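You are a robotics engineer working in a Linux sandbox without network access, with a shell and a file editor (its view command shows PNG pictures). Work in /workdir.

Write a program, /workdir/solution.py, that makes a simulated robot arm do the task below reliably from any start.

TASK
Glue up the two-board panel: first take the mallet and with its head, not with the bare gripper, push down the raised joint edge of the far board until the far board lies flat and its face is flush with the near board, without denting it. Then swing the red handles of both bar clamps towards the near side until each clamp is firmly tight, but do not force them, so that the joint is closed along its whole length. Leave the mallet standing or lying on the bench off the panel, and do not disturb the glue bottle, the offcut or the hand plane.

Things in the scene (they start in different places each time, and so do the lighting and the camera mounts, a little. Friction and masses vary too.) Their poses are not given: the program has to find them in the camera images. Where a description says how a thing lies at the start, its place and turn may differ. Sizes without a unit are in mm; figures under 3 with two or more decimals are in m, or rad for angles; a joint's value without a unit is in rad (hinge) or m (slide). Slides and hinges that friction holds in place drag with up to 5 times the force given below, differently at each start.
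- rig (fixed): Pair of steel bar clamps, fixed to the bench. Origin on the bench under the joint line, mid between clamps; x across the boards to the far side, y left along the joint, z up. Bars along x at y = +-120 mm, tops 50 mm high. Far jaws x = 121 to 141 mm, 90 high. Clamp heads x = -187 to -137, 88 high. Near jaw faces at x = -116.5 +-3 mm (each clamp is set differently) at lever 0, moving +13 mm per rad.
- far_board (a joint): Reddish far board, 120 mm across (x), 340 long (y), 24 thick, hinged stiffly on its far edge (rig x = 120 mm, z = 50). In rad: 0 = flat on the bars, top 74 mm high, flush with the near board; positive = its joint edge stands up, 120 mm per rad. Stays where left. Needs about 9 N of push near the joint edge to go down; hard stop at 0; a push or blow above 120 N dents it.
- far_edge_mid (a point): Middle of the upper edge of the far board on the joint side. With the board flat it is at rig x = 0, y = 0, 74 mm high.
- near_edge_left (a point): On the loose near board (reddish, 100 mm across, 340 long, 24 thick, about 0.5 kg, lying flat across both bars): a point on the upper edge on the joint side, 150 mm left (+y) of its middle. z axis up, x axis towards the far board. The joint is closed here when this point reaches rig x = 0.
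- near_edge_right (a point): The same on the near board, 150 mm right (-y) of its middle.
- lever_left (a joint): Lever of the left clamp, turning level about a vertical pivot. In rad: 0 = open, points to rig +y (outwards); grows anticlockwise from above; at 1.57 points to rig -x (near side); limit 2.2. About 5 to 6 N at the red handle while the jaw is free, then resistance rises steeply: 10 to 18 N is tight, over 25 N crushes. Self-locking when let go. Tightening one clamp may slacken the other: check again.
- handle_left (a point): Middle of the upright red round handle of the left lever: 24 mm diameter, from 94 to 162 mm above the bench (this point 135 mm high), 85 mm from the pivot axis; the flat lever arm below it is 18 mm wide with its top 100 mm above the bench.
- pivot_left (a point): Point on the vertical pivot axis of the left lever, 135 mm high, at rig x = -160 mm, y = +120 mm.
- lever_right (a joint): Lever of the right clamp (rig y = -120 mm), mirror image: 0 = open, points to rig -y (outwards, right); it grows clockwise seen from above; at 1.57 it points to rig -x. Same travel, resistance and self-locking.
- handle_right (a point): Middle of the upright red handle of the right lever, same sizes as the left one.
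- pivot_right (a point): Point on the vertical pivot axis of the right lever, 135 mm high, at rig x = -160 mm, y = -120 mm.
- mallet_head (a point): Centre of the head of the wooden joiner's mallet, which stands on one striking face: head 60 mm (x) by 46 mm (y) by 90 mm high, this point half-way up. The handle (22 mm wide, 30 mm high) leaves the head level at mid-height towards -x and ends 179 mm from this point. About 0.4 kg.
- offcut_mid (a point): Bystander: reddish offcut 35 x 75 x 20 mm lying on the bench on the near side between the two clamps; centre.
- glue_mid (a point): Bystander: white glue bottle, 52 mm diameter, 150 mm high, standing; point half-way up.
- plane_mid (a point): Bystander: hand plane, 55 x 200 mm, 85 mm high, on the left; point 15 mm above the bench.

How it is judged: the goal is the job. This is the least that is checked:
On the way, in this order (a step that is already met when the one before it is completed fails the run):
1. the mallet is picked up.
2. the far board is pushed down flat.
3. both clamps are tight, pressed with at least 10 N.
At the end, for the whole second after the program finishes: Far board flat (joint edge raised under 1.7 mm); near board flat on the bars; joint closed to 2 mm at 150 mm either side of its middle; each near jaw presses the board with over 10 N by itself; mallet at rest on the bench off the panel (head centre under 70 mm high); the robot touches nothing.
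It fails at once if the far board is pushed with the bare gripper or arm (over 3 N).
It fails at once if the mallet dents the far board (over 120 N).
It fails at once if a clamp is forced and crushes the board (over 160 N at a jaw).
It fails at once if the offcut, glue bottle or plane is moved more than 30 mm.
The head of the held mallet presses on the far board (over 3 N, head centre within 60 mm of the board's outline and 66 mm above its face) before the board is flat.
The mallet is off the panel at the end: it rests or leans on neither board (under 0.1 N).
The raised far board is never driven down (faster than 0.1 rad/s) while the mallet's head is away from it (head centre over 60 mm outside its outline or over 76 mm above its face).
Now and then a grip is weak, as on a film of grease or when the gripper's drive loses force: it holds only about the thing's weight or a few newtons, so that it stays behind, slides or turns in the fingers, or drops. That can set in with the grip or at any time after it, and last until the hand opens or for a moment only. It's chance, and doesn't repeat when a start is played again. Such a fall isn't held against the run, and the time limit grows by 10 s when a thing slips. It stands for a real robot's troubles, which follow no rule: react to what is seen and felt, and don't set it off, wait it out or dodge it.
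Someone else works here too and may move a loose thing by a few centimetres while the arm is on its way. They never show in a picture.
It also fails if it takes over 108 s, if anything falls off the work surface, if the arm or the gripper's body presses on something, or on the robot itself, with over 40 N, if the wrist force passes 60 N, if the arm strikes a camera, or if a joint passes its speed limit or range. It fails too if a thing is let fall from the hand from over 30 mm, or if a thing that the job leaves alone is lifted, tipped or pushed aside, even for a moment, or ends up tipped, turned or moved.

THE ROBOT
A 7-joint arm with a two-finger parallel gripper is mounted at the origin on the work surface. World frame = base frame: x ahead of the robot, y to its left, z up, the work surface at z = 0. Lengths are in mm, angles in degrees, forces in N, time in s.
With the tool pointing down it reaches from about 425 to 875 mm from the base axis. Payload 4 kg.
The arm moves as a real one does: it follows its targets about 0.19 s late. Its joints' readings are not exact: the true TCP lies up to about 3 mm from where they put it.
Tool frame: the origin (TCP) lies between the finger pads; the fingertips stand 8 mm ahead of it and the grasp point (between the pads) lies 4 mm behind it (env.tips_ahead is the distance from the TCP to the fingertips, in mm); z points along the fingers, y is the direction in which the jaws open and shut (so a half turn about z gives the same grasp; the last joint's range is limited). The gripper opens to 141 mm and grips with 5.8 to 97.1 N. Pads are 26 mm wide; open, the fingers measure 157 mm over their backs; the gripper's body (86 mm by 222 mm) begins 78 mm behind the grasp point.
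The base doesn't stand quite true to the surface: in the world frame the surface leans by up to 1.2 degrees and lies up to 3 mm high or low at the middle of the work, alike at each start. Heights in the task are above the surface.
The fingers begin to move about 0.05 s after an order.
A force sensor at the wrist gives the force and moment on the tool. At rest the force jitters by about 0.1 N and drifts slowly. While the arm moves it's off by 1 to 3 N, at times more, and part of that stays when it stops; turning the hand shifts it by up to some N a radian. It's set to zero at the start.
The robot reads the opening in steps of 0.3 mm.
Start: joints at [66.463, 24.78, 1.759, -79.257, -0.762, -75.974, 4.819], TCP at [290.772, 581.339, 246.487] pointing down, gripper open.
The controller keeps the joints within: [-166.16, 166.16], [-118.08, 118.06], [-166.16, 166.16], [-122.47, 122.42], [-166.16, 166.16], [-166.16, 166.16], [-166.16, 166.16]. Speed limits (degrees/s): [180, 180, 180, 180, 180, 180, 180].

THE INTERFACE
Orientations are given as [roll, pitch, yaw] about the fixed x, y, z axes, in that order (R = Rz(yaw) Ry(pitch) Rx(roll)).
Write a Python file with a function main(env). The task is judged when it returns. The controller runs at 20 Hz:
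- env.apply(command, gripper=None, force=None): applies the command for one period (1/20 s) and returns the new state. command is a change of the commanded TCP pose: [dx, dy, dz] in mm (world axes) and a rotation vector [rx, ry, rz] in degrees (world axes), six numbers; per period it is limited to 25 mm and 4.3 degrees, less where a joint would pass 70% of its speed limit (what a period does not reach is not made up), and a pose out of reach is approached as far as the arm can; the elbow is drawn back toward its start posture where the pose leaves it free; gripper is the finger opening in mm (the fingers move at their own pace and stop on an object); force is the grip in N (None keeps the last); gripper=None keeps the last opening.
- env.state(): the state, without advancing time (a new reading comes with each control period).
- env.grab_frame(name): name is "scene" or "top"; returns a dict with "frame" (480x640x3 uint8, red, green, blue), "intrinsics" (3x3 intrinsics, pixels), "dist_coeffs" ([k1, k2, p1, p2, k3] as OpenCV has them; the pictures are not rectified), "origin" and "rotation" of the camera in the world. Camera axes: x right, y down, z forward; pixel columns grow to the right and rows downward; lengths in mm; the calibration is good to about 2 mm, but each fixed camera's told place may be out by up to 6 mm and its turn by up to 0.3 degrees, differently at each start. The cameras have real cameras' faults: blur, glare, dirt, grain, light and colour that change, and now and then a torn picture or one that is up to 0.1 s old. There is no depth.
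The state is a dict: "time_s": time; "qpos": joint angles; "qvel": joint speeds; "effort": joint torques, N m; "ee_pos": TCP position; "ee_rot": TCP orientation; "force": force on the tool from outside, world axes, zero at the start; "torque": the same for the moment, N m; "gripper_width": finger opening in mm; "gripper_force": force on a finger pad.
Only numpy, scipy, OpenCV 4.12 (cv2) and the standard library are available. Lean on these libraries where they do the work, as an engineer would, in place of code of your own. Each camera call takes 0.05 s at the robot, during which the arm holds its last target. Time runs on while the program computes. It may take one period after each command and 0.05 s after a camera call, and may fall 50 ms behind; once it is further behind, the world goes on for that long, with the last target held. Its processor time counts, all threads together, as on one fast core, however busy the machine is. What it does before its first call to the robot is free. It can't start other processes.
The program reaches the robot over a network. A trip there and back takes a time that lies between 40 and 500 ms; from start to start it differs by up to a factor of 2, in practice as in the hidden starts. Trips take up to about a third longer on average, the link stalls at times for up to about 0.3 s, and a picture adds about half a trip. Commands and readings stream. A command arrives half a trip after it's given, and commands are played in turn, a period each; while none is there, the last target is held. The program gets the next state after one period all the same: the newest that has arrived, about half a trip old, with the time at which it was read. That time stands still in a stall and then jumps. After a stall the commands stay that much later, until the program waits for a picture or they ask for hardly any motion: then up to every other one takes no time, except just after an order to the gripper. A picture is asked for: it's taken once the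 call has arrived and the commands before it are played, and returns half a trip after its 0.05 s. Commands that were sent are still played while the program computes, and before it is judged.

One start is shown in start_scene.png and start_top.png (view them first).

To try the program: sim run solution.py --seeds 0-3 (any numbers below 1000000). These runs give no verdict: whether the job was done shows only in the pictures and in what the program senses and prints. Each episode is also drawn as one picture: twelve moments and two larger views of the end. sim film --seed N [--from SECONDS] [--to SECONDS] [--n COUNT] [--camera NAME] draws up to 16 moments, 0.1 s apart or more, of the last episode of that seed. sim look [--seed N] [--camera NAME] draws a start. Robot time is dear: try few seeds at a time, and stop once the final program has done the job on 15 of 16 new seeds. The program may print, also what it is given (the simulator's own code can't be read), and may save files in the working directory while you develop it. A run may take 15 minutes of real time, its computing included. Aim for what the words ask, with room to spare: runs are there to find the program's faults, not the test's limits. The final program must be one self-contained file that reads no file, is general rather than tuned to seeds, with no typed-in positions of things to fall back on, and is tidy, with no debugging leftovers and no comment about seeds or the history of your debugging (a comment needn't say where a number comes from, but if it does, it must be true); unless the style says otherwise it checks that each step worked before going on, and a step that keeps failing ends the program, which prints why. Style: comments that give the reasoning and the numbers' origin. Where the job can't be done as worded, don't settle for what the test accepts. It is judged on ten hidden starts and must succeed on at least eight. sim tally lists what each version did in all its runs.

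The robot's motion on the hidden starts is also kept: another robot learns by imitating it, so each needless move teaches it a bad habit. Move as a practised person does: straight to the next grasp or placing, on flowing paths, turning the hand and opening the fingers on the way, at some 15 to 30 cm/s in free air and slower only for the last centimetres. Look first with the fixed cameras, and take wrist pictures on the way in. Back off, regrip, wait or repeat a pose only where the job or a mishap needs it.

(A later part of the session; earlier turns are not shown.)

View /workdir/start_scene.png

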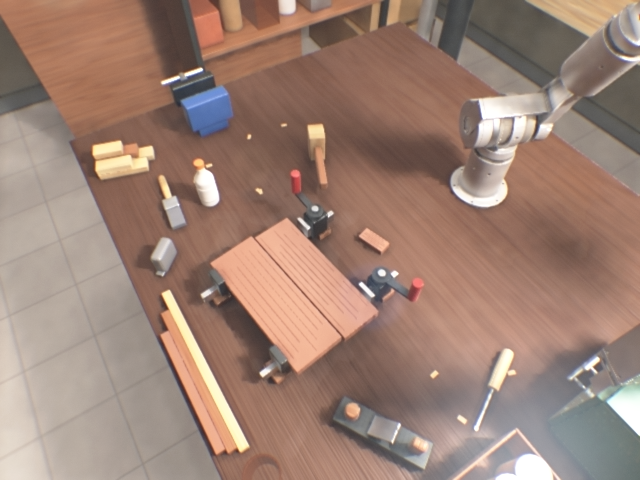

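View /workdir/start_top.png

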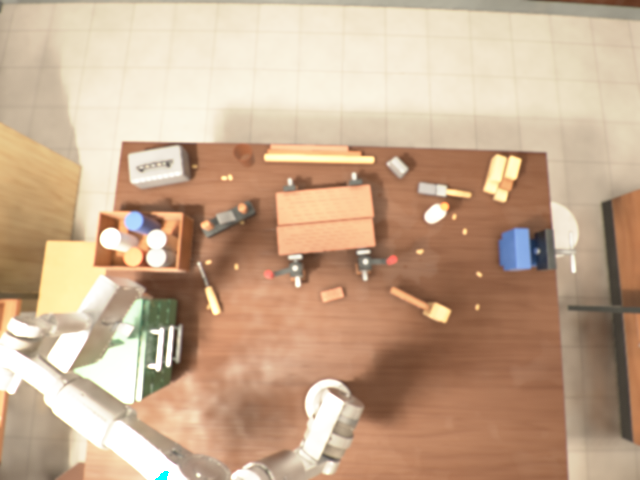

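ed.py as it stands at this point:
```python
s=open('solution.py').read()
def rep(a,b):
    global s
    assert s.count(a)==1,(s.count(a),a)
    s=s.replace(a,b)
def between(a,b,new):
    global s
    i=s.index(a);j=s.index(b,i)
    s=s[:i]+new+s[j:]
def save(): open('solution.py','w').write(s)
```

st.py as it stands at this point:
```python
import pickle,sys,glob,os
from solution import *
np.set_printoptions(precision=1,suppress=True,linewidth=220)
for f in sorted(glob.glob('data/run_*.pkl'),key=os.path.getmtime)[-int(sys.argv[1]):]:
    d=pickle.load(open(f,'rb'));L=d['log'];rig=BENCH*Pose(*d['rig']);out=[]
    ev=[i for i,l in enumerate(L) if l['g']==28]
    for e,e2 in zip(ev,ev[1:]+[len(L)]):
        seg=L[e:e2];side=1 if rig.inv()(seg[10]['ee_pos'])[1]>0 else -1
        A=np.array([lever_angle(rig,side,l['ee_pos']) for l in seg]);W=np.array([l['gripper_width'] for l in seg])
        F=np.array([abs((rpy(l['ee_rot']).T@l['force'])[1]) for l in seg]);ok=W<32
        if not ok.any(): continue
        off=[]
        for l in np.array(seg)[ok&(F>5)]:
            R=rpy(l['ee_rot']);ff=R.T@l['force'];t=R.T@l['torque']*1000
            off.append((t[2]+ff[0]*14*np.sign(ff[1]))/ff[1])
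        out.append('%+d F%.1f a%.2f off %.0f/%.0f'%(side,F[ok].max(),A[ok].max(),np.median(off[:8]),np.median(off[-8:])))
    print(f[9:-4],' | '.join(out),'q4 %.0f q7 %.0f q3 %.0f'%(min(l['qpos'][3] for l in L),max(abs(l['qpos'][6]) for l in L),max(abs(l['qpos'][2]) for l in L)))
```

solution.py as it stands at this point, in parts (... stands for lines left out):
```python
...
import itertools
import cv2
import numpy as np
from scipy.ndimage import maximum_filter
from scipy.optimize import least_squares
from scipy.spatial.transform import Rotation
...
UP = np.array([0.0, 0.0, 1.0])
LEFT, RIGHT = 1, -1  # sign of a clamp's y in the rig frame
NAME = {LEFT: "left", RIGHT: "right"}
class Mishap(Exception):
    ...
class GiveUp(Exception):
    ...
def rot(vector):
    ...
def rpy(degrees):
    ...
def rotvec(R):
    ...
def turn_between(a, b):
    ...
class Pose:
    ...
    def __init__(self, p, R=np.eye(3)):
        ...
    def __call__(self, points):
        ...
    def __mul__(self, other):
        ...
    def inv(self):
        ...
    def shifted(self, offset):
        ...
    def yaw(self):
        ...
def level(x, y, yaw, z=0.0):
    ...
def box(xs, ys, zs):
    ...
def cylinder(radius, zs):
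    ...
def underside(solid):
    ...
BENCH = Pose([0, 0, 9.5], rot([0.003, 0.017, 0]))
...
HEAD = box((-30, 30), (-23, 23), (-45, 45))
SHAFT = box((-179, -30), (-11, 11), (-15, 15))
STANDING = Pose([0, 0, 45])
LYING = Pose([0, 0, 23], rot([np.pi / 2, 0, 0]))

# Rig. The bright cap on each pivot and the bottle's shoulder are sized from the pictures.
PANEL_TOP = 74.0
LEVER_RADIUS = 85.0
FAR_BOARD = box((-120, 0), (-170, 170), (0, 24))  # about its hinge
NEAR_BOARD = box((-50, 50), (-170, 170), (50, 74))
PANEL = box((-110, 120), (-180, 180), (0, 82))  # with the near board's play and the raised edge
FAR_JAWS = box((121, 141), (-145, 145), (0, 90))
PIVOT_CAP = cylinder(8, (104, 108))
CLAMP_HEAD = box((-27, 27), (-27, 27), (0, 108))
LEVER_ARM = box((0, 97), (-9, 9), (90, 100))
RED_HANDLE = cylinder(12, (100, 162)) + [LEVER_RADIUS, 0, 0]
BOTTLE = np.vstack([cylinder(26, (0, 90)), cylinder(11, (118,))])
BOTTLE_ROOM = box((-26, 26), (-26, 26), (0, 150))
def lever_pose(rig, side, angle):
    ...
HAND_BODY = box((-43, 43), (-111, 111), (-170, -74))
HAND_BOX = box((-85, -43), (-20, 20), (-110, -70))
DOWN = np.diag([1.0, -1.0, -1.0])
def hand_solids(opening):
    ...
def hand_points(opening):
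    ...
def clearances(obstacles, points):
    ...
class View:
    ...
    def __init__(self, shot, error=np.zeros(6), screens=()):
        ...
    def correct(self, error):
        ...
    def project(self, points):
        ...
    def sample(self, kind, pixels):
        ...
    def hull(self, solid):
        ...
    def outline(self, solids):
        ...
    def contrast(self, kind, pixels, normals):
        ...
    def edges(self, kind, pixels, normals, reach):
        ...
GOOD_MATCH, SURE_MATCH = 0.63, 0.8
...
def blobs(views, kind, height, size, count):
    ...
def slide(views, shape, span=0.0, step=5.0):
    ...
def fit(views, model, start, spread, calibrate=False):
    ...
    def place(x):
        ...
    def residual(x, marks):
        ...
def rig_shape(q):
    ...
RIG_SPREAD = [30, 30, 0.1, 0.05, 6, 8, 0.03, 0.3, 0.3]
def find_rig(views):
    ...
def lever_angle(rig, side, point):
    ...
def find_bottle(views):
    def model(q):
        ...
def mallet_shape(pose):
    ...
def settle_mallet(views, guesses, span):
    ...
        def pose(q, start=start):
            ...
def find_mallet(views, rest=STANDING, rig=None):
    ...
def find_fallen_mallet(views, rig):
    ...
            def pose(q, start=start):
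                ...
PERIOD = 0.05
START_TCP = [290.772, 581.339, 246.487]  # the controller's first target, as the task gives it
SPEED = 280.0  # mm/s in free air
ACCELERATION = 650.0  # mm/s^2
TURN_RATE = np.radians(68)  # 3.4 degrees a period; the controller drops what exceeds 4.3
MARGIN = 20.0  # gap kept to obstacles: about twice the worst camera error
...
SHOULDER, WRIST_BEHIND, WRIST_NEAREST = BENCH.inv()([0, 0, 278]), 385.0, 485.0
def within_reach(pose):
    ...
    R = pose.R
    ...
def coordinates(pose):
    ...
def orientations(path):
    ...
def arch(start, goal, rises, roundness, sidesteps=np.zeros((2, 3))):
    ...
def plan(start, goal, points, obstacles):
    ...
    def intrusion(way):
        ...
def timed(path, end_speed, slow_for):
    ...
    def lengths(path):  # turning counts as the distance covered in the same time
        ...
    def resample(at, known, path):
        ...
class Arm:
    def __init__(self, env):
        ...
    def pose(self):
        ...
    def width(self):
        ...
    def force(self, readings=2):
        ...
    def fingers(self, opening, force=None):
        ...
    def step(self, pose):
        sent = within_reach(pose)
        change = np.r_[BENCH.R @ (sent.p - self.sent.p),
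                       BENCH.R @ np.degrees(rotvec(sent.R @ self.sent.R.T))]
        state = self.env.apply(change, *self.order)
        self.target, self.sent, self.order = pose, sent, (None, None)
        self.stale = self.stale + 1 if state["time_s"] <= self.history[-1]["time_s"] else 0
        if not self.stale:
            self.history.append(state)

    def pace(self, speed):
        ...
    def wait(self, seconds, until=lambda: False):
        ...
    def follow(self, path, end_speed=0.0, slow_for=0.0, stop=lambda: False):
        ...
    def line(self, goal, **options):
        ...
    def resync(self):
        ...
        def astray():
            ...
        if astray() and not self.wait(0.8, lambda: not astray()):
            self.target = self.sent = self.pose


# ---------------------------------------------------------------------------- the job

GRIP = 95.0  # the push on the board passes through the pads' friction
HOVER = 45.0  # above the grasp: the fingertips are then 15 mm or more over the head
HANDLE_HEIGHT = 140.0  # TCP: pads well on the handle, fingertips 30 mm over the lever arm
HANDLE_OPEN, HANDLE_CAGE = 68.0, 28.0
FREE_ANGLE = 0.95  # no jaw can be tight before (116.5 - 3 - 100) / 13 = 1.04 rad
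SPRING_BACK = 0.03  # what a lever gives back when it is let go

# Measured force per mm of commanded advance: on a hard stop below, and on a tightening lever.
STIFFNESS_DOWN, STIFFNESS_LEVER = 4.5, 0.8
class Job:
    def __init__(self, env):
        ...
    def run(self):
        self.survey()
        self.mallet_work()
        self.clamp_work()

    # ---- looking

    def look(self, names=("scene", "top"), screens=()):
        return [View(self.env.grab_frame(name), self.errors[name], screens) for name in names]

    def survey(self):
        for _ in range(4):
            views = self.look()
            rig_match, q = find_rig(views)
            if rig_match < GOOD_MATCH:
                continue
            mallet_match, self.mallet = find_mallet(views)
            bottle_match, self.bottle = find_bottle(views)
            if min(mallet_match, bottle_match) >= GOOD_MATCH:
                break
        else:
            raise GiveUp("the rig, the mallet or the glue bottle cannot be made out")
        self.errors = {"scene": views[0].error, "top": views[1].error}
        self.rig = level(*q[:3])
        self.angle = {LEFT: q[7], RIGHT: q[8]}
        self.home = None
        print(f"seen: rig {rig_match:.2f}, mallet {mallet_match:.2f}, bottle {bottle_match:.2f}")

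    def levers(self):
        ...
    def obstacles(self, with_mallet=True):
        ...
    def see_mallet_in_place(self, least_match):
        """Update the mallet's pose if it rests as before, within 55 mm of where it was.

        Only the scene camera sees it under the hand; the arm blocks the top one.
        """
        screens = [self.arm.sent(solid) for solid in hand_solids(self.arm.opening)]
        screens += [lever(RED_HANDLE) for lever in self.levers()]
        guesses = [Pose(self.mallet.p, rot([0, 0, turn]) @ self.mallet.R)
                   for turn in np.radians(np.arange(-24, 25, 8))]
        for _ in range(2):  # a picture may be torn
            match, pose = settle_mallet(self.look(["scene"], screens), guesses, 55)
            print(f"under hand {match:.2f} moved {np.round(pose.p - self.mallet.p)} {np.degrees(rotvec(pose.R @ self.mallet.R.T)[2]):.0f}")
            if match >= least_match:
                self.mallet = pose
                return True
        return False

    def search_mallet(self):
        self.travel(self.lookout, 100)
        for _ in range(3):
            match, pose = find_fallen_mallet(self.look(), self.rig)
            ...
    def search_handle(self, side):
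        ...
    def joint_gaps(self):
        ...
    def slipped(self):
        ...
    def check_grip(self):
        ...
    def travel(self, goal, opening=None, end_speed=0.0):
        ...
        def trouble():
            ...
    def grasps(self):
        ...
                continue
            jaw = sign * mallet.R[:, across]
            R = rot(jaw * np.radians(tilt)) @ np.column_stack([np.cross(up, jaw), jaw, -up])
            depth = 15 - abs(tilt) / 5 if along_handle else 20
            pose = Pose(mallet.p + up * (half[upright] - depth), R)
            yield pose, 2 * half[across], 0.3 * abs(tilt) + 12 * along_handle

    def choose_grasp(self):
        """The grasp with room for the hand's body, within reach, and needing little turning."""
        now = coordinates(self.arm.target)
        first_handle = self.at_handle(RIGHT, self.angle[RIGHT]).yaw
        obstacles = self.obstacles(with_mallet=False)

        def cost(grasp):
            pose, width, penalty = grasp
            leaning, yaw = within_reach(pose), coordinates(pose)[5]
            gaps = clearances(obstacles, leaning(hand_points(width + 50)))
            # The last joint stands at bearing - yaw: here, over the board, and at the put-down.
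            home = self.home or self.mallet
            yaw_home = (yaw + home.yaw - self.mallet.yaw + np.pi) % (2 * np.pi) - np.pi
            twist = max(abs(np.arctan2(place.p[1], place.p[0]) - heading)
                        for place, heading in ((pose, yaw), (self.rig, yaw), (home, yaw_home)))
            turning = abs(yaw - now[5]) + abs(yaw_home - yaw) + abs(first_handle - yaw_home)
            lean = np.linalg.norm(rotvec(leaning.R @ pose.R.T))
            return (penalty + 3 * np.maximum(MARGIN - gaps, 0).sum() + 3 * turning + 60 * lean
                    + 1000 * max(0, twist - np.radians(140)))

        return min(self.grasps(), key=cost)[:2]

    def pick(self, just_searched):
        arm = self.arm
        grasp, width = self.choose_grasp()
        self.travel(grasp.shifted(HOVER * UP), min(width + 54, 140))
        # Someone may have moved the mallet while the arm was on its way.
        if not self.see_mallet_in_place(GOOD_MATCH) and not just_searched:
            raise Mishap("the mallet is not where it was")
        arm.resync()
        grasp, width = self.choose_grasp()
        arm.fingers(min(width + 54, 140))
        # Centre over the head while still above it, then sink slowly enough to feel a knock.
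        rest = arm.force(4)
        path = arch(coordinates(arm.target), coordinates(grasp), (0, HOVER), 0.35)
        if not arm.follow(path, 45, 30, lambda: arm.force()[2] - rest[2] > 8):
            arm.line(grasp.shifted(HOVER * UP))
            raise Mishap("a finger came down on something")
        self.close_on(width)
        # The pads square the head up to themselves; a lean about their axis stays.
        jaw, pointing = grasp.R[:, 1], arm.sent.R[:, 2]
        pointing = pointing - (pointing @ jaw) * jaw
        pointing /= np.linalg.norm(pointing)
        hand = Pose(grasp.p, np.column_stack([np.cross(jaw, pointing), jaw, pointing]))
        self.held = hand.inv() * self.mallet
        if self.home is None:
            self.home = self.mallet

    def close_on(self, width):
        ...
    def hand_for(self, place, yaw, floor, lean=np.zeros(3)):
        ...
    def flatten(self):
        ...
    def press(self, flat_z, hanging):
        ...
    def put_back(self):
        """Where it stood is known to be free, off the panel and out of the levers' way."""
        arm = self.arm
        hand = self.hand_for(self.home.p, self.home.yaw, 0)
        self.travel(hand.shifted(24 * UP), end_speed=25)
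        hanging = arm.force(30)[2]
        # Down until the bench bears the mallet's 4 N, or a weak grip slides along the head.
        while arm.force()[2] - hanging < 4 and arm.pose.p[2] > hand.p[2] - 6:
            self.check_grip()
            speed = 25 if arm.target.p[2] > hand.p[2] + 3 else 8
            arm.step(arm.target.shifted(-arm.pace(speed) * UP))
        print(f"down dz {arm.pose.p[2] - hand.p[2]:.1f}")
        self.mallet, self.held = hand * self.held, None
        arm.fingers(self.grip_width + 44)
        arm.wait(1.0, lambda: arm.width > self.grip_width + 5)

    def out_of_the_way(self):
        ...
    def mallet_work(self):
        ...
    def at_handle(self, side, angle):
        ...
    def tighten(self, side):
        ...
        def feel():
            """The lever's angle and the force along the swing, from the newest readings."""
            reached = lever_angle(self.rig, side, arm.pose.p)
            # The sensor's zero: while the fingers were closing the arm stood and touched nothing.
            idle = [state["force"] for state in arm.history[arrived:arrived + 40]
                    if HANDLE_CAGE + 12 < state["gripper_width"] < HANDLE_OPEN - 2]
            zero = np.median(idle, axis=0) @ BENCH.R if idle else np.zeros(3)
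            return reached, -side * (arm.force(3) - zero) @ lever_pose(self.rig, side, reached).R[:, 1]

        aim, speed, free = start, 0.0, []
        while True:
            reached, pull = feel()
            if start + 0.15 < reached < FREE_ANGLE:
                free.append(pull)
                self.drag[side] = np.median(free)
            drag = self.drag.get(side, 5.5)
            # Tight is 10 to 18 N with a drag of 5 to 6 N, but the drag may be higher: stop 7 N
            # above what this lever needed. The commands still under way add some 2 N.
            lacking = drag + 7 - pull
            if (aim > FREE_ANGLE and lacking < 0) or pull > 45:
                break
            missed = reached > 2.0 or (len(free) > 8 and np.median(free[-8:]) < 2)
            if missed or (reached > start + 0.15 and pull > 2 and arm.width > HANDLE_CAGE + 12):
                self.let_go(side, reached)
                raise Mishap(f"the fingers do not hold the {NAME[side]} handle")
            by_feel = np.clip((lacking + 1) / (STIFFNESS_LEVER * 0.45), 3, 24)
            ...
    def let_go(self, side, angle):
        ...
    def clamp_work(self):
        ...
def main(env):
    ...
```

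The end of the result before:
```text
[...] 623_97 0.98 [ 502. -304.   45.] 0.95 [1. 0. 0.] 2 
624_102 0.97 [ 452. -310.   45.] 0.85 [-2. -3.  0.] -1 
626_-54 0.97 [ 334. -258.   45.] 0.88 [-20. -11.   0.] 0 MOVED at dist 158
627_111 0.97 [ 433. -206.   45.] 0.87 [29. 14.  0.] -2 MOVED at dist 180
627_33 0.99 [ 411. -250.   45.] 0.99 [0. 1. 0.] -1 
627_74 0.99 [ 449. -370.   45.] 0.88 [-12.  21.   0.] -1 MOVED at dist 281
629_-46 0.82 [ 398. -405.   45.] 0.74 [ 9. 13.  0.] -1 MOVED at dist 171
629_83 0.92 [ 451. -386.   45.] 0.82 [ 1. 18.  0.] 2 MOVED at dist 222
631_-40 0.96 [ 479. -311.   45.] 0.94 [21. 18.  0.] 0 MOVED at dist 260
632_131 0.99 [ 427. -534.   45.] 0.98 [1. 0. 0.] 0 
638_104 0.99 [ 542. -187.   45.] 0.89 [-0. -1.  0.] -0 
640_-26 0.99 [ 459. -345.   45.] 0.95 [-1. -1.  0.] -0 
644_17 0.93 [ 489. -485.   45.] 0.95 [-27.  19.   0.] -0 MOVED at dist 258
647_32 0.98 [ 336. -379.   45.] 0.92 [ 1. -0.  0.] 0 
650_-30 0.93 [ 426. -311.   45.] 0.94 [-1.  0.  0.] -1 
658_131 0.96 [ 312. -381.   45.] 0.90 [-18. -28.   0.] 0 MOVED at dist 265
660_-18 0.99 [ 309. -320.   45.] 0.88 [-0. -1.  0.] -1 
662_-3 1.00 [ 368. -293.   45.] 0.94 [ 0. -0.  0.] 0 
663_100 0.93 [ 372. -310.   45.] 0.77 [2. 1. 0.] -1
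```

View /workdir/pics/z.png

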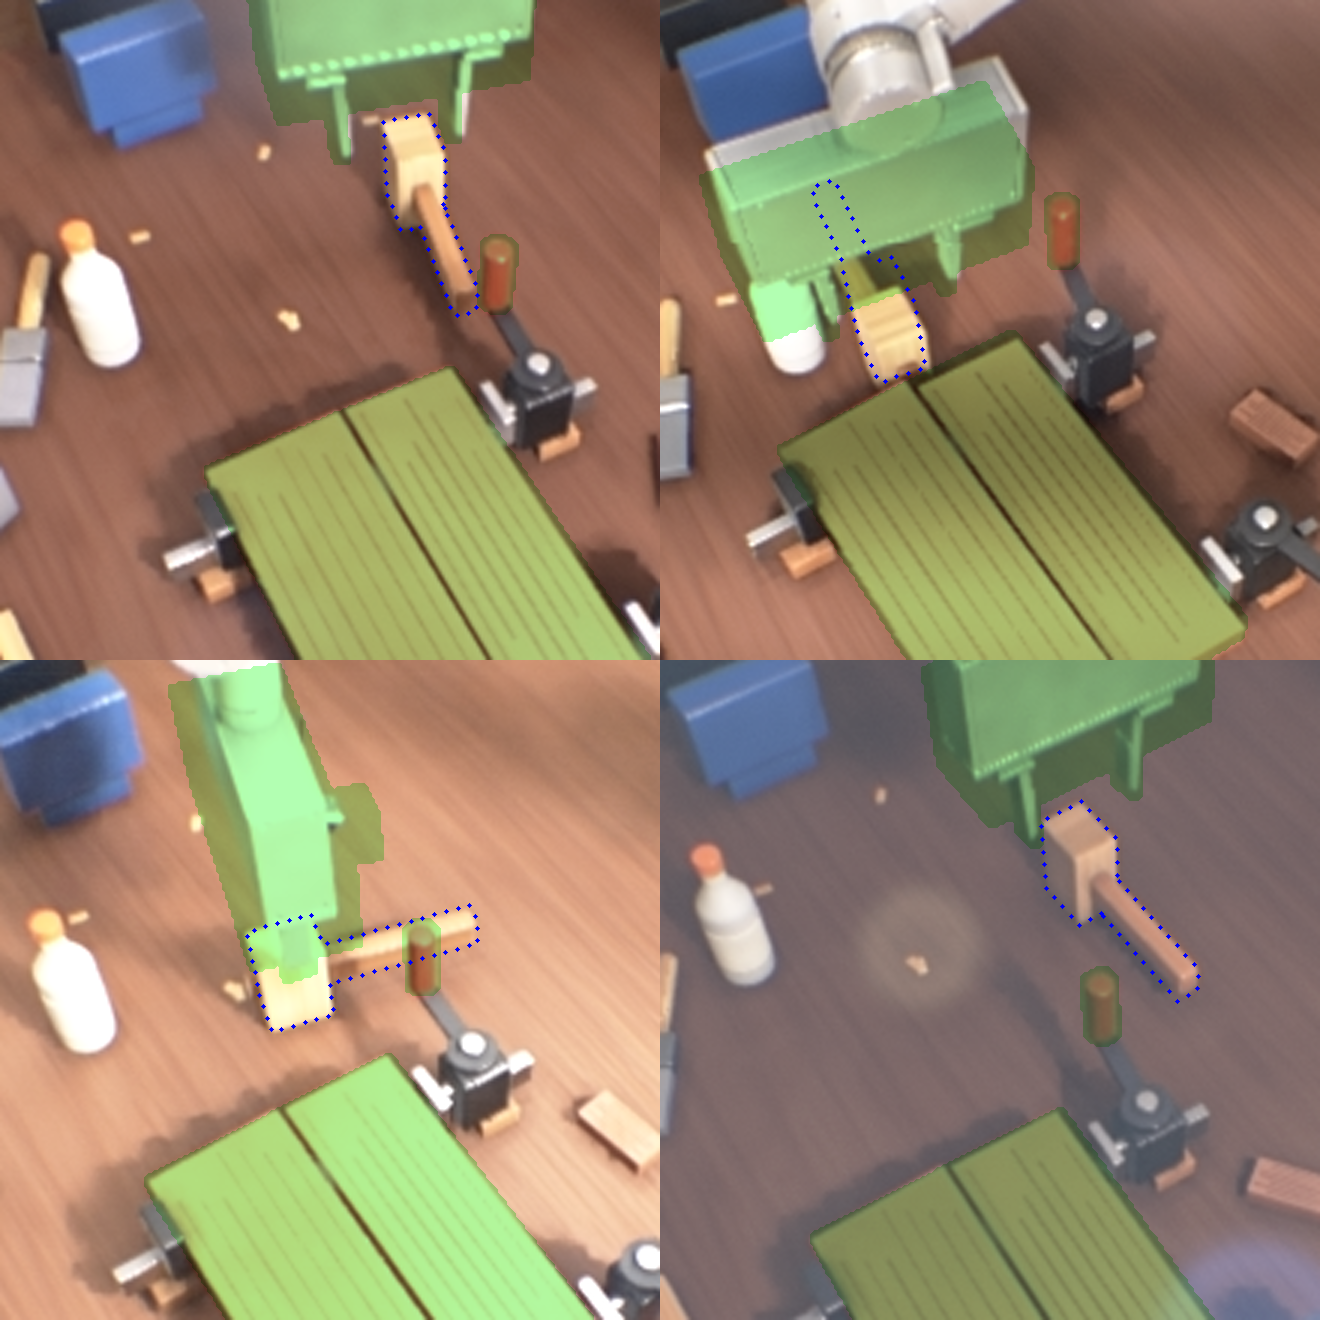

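```bash
cd /workdir; python3 - <<'E'
from ed import *
between("    def look(self","    def survey",'''    def look(self, names=("scene", "top")):
        return [View(self.env.grab_frame(name), self.errors[name]) for name in names]

''')
between("        screens = [self.arm.sent(solid)","            print(f\"under hand",'''        guesses = [Pose(self.mallet.p, rot([0, 0, turn]) @ self.mallet.R)
                   for turn in np.radians(np.arange(-24, 25, 8))]
        for _ in range(2):  # a picture may be torn
            shot = self.env.grab_frame("scene")
            self.arm.record(self.env.state())
            screens = [self.arm.pose(solid) for solid in hand_solids(self.arm.width)]
            screens += [lever(RED_HANDLE) for lever in self.levers()]
            if self.mallet.p[2] < PANEL_TOP:
                screens.append(self.rig(BOARDS))
            views = [View(shot, self.errors["scene"], screens)]
            # Half hidden, it can fit about as well elsewhere: believe a move only if it fits better.
            stayed, moved = settle_mallet(views, [self.mallet], 0), settle_mallet(views, guesses, 50)
            match, pose = moved if moved[0] > stayed[0] + 0.04 else stayed
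''')
rep("within 55 mm of","within 50 mm of")
rep("PANEL = box(","BOARDS = box((-105, 120), (-170, 170), (50, 74))\nPANEL = box(")
rep('''        state = self.env.apply(change, *self.order)
        self.target, self.sent, self.order = pose, sent, (None, None)
''','''        self.record(self.env.apply(change, *self.order))
        self.target, self.sent, self.order = pose, sent, (None, None)

    def record(self, state):
''')
rep('''HOVER = 45.0  # above the grasp: the fingertips are then 15 mm or more over the head
''','''HOVER = 80.0  # height over the grasp for the last look: late, yet the hand hides little
''')
rep("(0, HOVER), 0.35)","(0, HOVER), 0.5)")
rep("arm.follow(path, 45, 30, lambda: arm.force()[2] - rest[2] > 8)","arm.follow(path, 32, 32, lambda: arm.force()[2] - rest[2] > 8)")
rep("    def choose_grasp(self):","    def choose_grasp(self, turn_cost):")
rep('''little turning."""
        now''','''little turning.

        turn_cost weighs the turn from the hand's present heading, in mm of clearance per rad.
        """
        now''')
rep('''            turning = abs(yaw - now[5]) + abs(yaw_home - yaw) + abs(first_handle - yaw_home)
''','''            later_turns = abs(yaw_home - yaw) + abs(first_handle - yaw_home)
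''')
between("            return (penalty + 3","\n        return min(self.grasps",'''            return (penalty + 3 * np.maximum(MARGIN - gaps, 0).sum() + 60 * lean
                    + turn_cost * abs(yaw - now[5]) + 3 * later_turns
                    + 1000 * max(0, twist - np.radians(140)))
''')
rep('''        grasp, width = self.choose_grasp()
        self.travel''','''        grasp, width = self.choose_grasp(3)  # turning on the way costs little
        self.travel''')
rep("self.choose_grasp()","self.choose_grasp(15)")
between("        # Down until the bench bears","            speed = 25 if","""        while arm.pose.p[2] > hand.p[2] - 6:  # any lower, a weak grip is sliding down the head
            self.check_grip()
            # At the expected height the bench taking the mallet's 4 N is proof enough. Higher up
            # that much could be the sensor's error in motion, or the mallet falling out.
            if arm.force()[2] - hanging > (4 if arm.pose.p[2] < hand.p[2] + 4 else 12):
                break
""")
save()
E
. mk.sh; mk "[]"; sim run dev.py --seeds 30,32-42 2>&1| grep -v -E "drawn|clamp:"; python3 st.py 12
```

```text
seed 30: ran (37.62 s, 0.37 s of it while the program computed)
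  peaks (forces smoothed over 0.04 s; joint_speed as a share of its limit): {'wrist_N': 25.59, 'joint_speed': 0.6}
  printed:
    0.0 seen: rig 0.93, mallet 0.90, bottle 0.96
    4.6 under hand 0.76 moved [-0. -0.  0.] -1
    13.0 far board on its stop: 26 N; dz -1.0 drag 8.1
    16.9 down dz 0.5
    35.5 gaps [0. 0.]
    35.5 done
    tag 597_-48
seed 32: ran (37.91 s, 0.35 s of it while the program computed)
  peaks (forces smoothed over 0.04 s; joint_speed as a share of its limit): {'wrist_N': 26.8, 'joint_speed': 0.56}
  printed:
    0.0 seen: rig 0.89, mallet 0.98, bottle 0.96
    4.4 under hand 0.93 moved [-1. -2.  0.] 1
    12.6 far board on its stop: 26 N; dz -2.8 drag 8.7
    16.2 down dz 0.8
    35.9 gaps [0. 0.]
    35.9 done
    tag 580_-4
seed 33: ran (40.97 s, 0.44 s of it while the program computed)
  peaks (forces smoothed over 0.04 s; joint_speed as a share of its limit): {'wrist_N': 23.56, 'joint_speed': 0.57}; upsets: ['mallet was moved 18 mm at 4.6 s']
  printed:
    0.0 seen: rig 0.95, mallet 0.90, bottle 0.98
    4.8 under hand 0.85 moved [18.  4.  0.] -0
    14.8 far board on its stop: 26 N; dz -2.4 drag 9.3
    19.4 down dz 0.7
    38.7 gaps [0. 0.]
    38.7 done
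    tag 648_-99
seed 34: ran (38.98 s, 0.26 s of it while the program computed)
  peaks (forces smoothed over 0.04 s; joint_speed as a share of its limit): {'wrist_N': 24.78, 'joint_speed': 0.57}
  printed:
    0.0 seen: rig 0.94, mallet 1.00, bottle 0.98
    4.9 under hand 0.88 moved [-1. -2.  0.] -1
    13.5 far board on its stop: 26 N; dz -2.6 drag 8.7
    17.8 down dz 1.0
    36.8 gaps [0. 0.]
    36.8 done
    tag 569_34
seed 35: ran (41.81 s, 0.38 s of it while the program computed)
  peaks (forces smoothed over 0.04 s; joint_speed as a share of its limit): {'wrist_N': 24.87, 'joint_speed': 0.56}; upsets: ['mallet was moved 22 mm at 4.7 s']
  printed:
    0.0 seen: rig 0.95, mallet 0.99, bottle 0.98
    5.3 under hand 0.99 moved [  3. -23.   0.] 0
    14.8 far board on its stop: 27 N; dz -2.5 drag 9.0
    19.5 down dz 1.1
    39.6 gaps [0. 0.]
    39.6 done
    tag 592_58
seed 36: ran (40.23 s, 0.35 s of it while the program computed)
  peaks (forces smoothed over 0.04 s; joint_speed as a share of its limit): {'wrist_N': 25.34, 'joint_speed': 0.57}
  printed:
    0.0 seen: rig 0.94, mallet 0.93, bottle 0.97
    4.5 under hand 0.86 moved [-1. -0.  0.] -1
    13.4 far board on its stop: 26 N; dz -2.5 drag 8.4
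    17.7 down dz 0.5
    38.1 gaps [0. 0.]
    38.1 done
    tag 604_56
seed 37: ran (37.97 s, 0.33 s of it while the program computed)
  peaks (forces smoothed over 0.04 s; joint_speed as a share of its limit): {'wrist_N': 24.84, 'joint_speed': 0.55}
  printed:
    0.0 seen: rig 0.93, mallet 0.99, bottle 0.98
    4.7 under hand 0.90 moved [-1. -0.  0.] -1
    13.3 far board on its stop: 26 N; dz -1.2 drag 8.3
    17.3 down dz 0.4
    35.9 gaps [0. 0.]
    35.9 done
    tag 614_56
seed 38: ran (42.37 s, 0.41 s of it while the program computed)
  peaks (forces smoothed over 0.04 s; joint_speed as a share of its limit): {'wrist_N': 34.2, 'joint_speed': 0.55}; upsets: ['mallet was moved 34 mm at 3.9 s']
  printed:
    0.0 seen: rig 0.88, mallet 0.99, bottle 0.94
    4.6 under hand 0.92 moved [  2. -36.   0.] -1
    14.2 far board on its stop: 26 N; dz -0.3 drag 8.2
    19.6 down dz 0.2
    40.2 gaps [0. 0.]
    40.2 done
    tag 586_154
seed 39: ran (38.91 s, 0.33 s of it while the program computed)
  peaks (forces smoothed over 0.04 s; joint_speed as a share of its limit): {'wrist_N': 26.83, 'joint_speed': 0.56}
  printed:
    0.0 seen: rig 0.90, mallet 0.99, bottle 0.99
    4.9 under hand 0.93 moved [-1. -1.  0.] -0
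    13.1 far board on its stop: 26 N; dz -1.9 drag 8.9
    17.2 down dz 0.7
    36.8 gaps [0. 0.]
    36.8 done
    tag 589_23
seed 40: ran (39.38 s, 0.35 s of it while the program computed)
  peaks (forces smoothed over 0.04 s; joint_speed as a share of its limit): {'wrist_N': 24.27, 'joint_speed': 0.55}
  printed:
    0.0 seen: rig 0.94, mallet 0.95, bottle 0.98
    4.9 under hand 0.91 moved [0. 1. 0.] 0
    13.8 far board on its stop: 26 N; dz -2.1 drag 8.4
    18.1 down dz 0.7
    37.3 gaps [0. 0.]
    37.3 done
    tag 620_20
seed 41: ran (35.88 s, 0.38 s of it while the program computed)
  peaks (forces smoothed over 0.04 s; joint_speed as a share of its limit): {'wrist_N': 26.79, 'joint_speed': 0.53}; upsets: ['mallet was moved 15 mm at 3.7 s']
  printed:
    0.0 seen: rig 0.91, mallet 0.94, bottle 0.96
    4.2 under hand 0.81 moved [  1. -16.   0.] -3
    13.1 far board on its stop: 26 N; dz 0.2 drag 7.7
    17.2 down dz -0.1
    34.0 gaps [0. 0.]
    34.0 done
    tag 595_95
seed 42: ran (40.29 s, 0.41 s of it while the program computed)
  peaks (forces smoothed over 0.04 s; joint_speed as a share of its limit): {'wrist_N': 25.15, 'joint_speed': 0.55}
  printed:
    0.0 seen: rig 0.91, mallet 0.99, bottle 0.95
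    5.0 under hand 0.95 moved [ 0. -1.  0.] 2
    14.5 far board on its stop: 26 N; dz -2.3 drag 8.6
    19.4 down dz 0.5
    38.1 gaps [0. 0.]
    38.1 done
    tag 657_-46
12 run
597_-48 -1 F17.2 a1.53 off 2/2 | +1 F17.0 a1.65 off -0/-2 | -1 F16.5 a1.53 off 2/1 q4 -120 q7 106 q3 27
569_34 -1 F17.2 a1.61 off 4/1 | +1 F16.9 a1.36 off -1/-2 | -1 F16.8 a1.62 off -0/-2 q4 -120 q7 126 q3 31
648_-99 -1 F14.7 a1.53 off 5/4 | +1 F16.1 a1.63 off 2/0 | -1 F18.4 a1.58 off 3/3 q4 -119 q7 111 q3 32
580_-4 -1 F16.3 a1.54 off -3/-3 | +1 F19.2 a1.47 off 2/3 | -1 F17.1 a1.55 off 2/1 q4 -120 q7 130 q3 29
614_56 -1 F15.9 a1.61 off -1/-4 | +1 F17.2 a1.55 off 2/1 | -1 F15.3 a1.63 off -6/-6 q4 -119 q7 127 q3 27
592_58 -1 F16.5 a1.55 off 6/-1 | +1 F18.2 a1.63 off -4/-3 | -1 F16.1 a1.56 off -3/-4 q4 -120 q7 123 q3 25
586_154 -1 F16.9 a1.72 off 3/-2 | +1 F18.4 a1.41 off -2/-1 | -1 F16.7 a1.73 off -3/-4 q4 -120 q7 122 q3 38
604_56 -1 F15.4 a1.62 off -1/-1 | +1 F18.0 a1.59 off 1/0 | -1 F15.6 a1.64 off 1/0 q4 -119 q7 122 q3 30
595_95 -1 F14.7 a1.37 off -4/-1 | +1 F14.5 a1.45 off 2/3 | -1 F15.5 a1.39 off 1/0 q4 -118 q7 129 q3 27
620_20 -1 F16.2 a1.52 off 2/-2 | +1 F17.8 a1.56 off 2/1 | -1 F17.1 a1.53 off -1/-2 q4 -119 q7 125 q3 28
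589_23 -1 F17.7 a1.61 off -1/-3 | +1 F20.9 a1.49 off 3/0 | -1 F17.2 a1.63 off -2/-5 q4 -120 q7 131 q3 27
657_-46 -1 F18.1 a1.40 off 5/4 | +1 F18.1 a1.48 off -2/-2 | -1 F17.3 a1.40 off -3/-4 q4 -118 q7 107 q3 30
```

```bash
cd /workdir; python3 - <<'E'
from ed import *
rep("drag + 7 - pull","drag + 6 - pull")
rep('''stop 7 N
            # above what this lever needed. The commands still under way add some 2 N.''','''stop 6 N
            # above what this lever needed. The commands still under way add some 3 N.''')
rep("(lacking + 1) / (STIFFNESS_LEVER * 0.45), 3, 24)","(lacking + 1.5) / (STIFFNESS_LEVER * 0.45), 3, 22)")
save()
E
cat > probe.py <<'E'

_run=Job.run
def _probe(j):
    _run(j); arm=j.arm; arm.wait(2)
    for side in (LEFT,RIGHT):
        a=j.angle[side]-0.16
        j.travel(j.at_handle(side,a),HANDLE_OPEN); arm.wait(1); z=arm.force(8); arm.fingers(40,GRIP); arm.wait(.6); out=[]
        while True:
            a+=.15/85; arm.step(j.at_handle(side,a)); r=lever_angle(j.rig,side,arm.pose.p)
            F=-side*(arm.force(3)-z)@lever_pose(j.rig,side,r).R[:,1]
            if F>1: out.append('%.1f:%.1f'%(r*85,F))
            if F>14.5 or a>2: break
        print('PROBE',side,' '.join(out[::6])); j.let_go(side,r-.1)
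    arm.line(arm.target.shifted(55*UP))
Job.run=_probe
E
. mk.sh; mk "[]"; cat probe.py >> dev.py; sim run dev.py --seeds 43-44 | grep -v drawn
python3 - <<'E'
import pickle,glob,os
from solution import *
class E:
    def grab_frame(s,n): return s.f
for f in sorted(glob.glob('data/run_*.pkl'),key=os.path.getmtime)[-14:]:
    d=pickle.load(open(f,'rb'));j=Job.__new__(Job);j.env=E();j.rig=Pose(*d['rig']);j.errors=d['errors'];o=[]
    for i in (0,-1):
        j.env.f=d['pics'][i][2];o.append(np.round(j.joint_gaps(),1))
    vs=[View(p[2]) for p in d['pics'][:2]];q=find_rig(vs)[1]
    L=d['log'];k=np.argmax([np.linalg.norm(l['force']) for l in L])
    print(f,o,'fit gap',np.round([-50-q[4]+150*q[6],-50-q[4]-150*q[6]],1),'peak t',L[k]['time_s'],L[k]['force'].round())
E
```

```text
seed 43: ran (73.16 s, 0.36 s of it while the program computed)
  peaks (forces smoothed over 0.04 s; joint_speed as a share of its limit): {'wrist_N': 29.8, 'joint_speed': 0.55}
  printed:
    0.0 seen: rig 0.94, mallet 0.98, bottle 0.96
    4.7 under hand 0.93 moved [0. 1. 0.] 1
    13.8 far board on its stop: 26 N; dz -1.4 drag 8.4
    18.6 down dz 0.6
    24.9 right clamp: 13.1 N at 1.27 rad (free swing 6.9 N)
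    31.7 left clamp: 12.6 N at 1.35 rad (free swing 6.5 N)
    36.1 right clamp: 13.9 N at 1.28 rad (free swing 6.9 N)
    37.4 gaps [0. 0.]
    54.4 PROBE 1 113.8:1.2 114.0:3.6 114.1:6.4 114.3:7.4 115.0:7.9 115.6:8.4 116.1:8.9 116.8:9.4 117.4:9.9 118.0:10.3 118.7:10.9 119.3:11.3 119.8:11.8 120.5:12.2 121.1:13.0 121.7:13.3 122.3:14.0 122.9:14.5
    70.1 PROBE -1 106.7:1.1 106.8:6.8 107.6:8.3 108.5:8.7 109.3:9.4 109.5:8.7 109.8:9.8 110.5:10.1 111.2:10.8 111.8:11.2 112.5:11.7 113.3:12.2 113.9:12.9 114.6:13.4 115.3:13.9 116.0:14.2 116.6:14.6
    71.4 done
    tag 637_-43
seed 44: ran (71.36 s, 0.41 s of it while the program computed)
  peaks (forces smoothed over 0.04 s; joint_speed as a share of its limit): {'wrist_N': 23.34, 'joint_speed': 0.58}
  printed:
    0.0 seen: rig 0.91, mallet 0.99, bottle 0.97
    3.8 under hand 0.96 moved [-0. -1.  0.] 1
    12.8 far board on its stop: 26 N; dz -1.0 drag 8.1
    17.0 down dz 0.3
    23.7 right clamp: 12.6 N at 1.54 rad (free swing 6.4 N)
    30.6 left clamp: 14.0 N at 1.50 rad (free swing 7.6 N)
    35.1 right clamp: 13.3 N at 1.58 rad (free swing 6.4 N)
    36.3 gaps [0. 0.]
    52.7 PROBE 1 125.9:1.4 126.0:4.2 126.1:6.8 126.4:7.7 126.9:8.3 127.6:8.8 128.2:9.2 128.8:9.8 129.4:10.1 130.0:10.7 130.6:11.0 131.3:11.7 131.8:12.1 132.4:12.6 133.0:13.1 133.7:13.6 134.2:14.1
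    68.5 PROBE -1 132.0:1.1 132.0:1.3 132.1:3.1 132.5:7.0 133.1:7.3 133.7:7.8 134.2:8.2 134.3:8.2 134.3:8.7 134.9:8.9 135.6:9.4 136.1:9.8 136.9:10.1 137.5:10.9 138.2:11.6 138.8:12.3 139.4:12.3 140.0:12.8 140.7:13.7 141.4:14.3
    69.8 done
    tag 575_129
2 run
data/run_597_-48.pkl [array([3.1, 6.2], dtype=float32), array([0., 0.], dtype=float32)] fit gap [2.1 5.4] peak t 13.2083 [-6.  2. 25.]
data/run_569_34.pkl [array([5.9, 3.2], dtype=float32), array([0., 0.], dtype=float32)] fit gap [6.6 3.4] peak t 13.725 [-6.  1. 24.]
data/run_648_-99.pkl [array([3.9, 3.2], dtype=float32), array([0., 0.], dtype=float32)] fit gap [4.5 2.1] peak t 15.125 [-6.  1. 23.]
data/run_580_-4.pkl [array([6.6, 7.3], dtype=float32), array([0., 0.], dtype=float32)] fit gap [7.  7.6] peak t 12.9833 [-6.  2. 26.]
data/run_614_56.pkl [array([5.2, 6.2], dtype=float32), array([0., 0.], dtype=float32)] fit gap [5.4 5.9] peak t 13.7167 [-6.  1. 24.]
data/run_592_58.pkl [array([2.6, 5. ], dtype=float32), array([0., 0.], dtype=float32)] fit gap [2.9 5.7] peak t 15.2083 [-7.  1. 24.]
data/run_586_154.pkl [array([4.7, 5.2], dtype=float32), array([0., 0.], dtype=float32)] fit gap [7.3 7.3] peak t 20.025 [-5.  6. 34.]
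data/run_604_56.pkl [array([6. , 3.3], dtype=float32), array([0., 0.], dtype=float32)] fit gap [7.2 3.5] peak t 13.7167 [-6.  1. 25.]
data/run_595_95.pkl [array([6.2, 6. ], dtype=float32), array([0., 0.], dtype=float32)] fit gap [5.9 4.8] peak t 13.3667 [-6.  0. 26.]
data/run_620_20.pkl [array([4., 4.], dtype=float32), array([0., 0.], dtype=float32)] fit gap [4.2 5.1] peak t 14.0667 [-6.  2. 24.]
data/run_589_23.pkl [array([1.3, 4.7], dtype=float32), array([0., 0.], dtype=float32)] fit gap [0.9 4.2] peak t 13.3 [-6.  2. 27.]
data/run_657_-46.pkl [array([4.1, 6.1], dtype=float32), array([0., 0.], dtype=float32)] fit gap [4.8 8.3] peak t 14.7417 [-5.  1. 25.]
data/run_575_129.pkl [array([3. , 4.2], dtype=float32), array([0., 0.], dtype=float32)] fit gap [3.5 4.9] peak t 12.9583 [-4. -2. 23.]
data/run_637_-43.pkl [array([4. , 1.6], dtype=float32), array([0., 0.], dtype=float32)] fit gap [5.4 1.7] peak t 19.0 [-6.  5. 30.]
```

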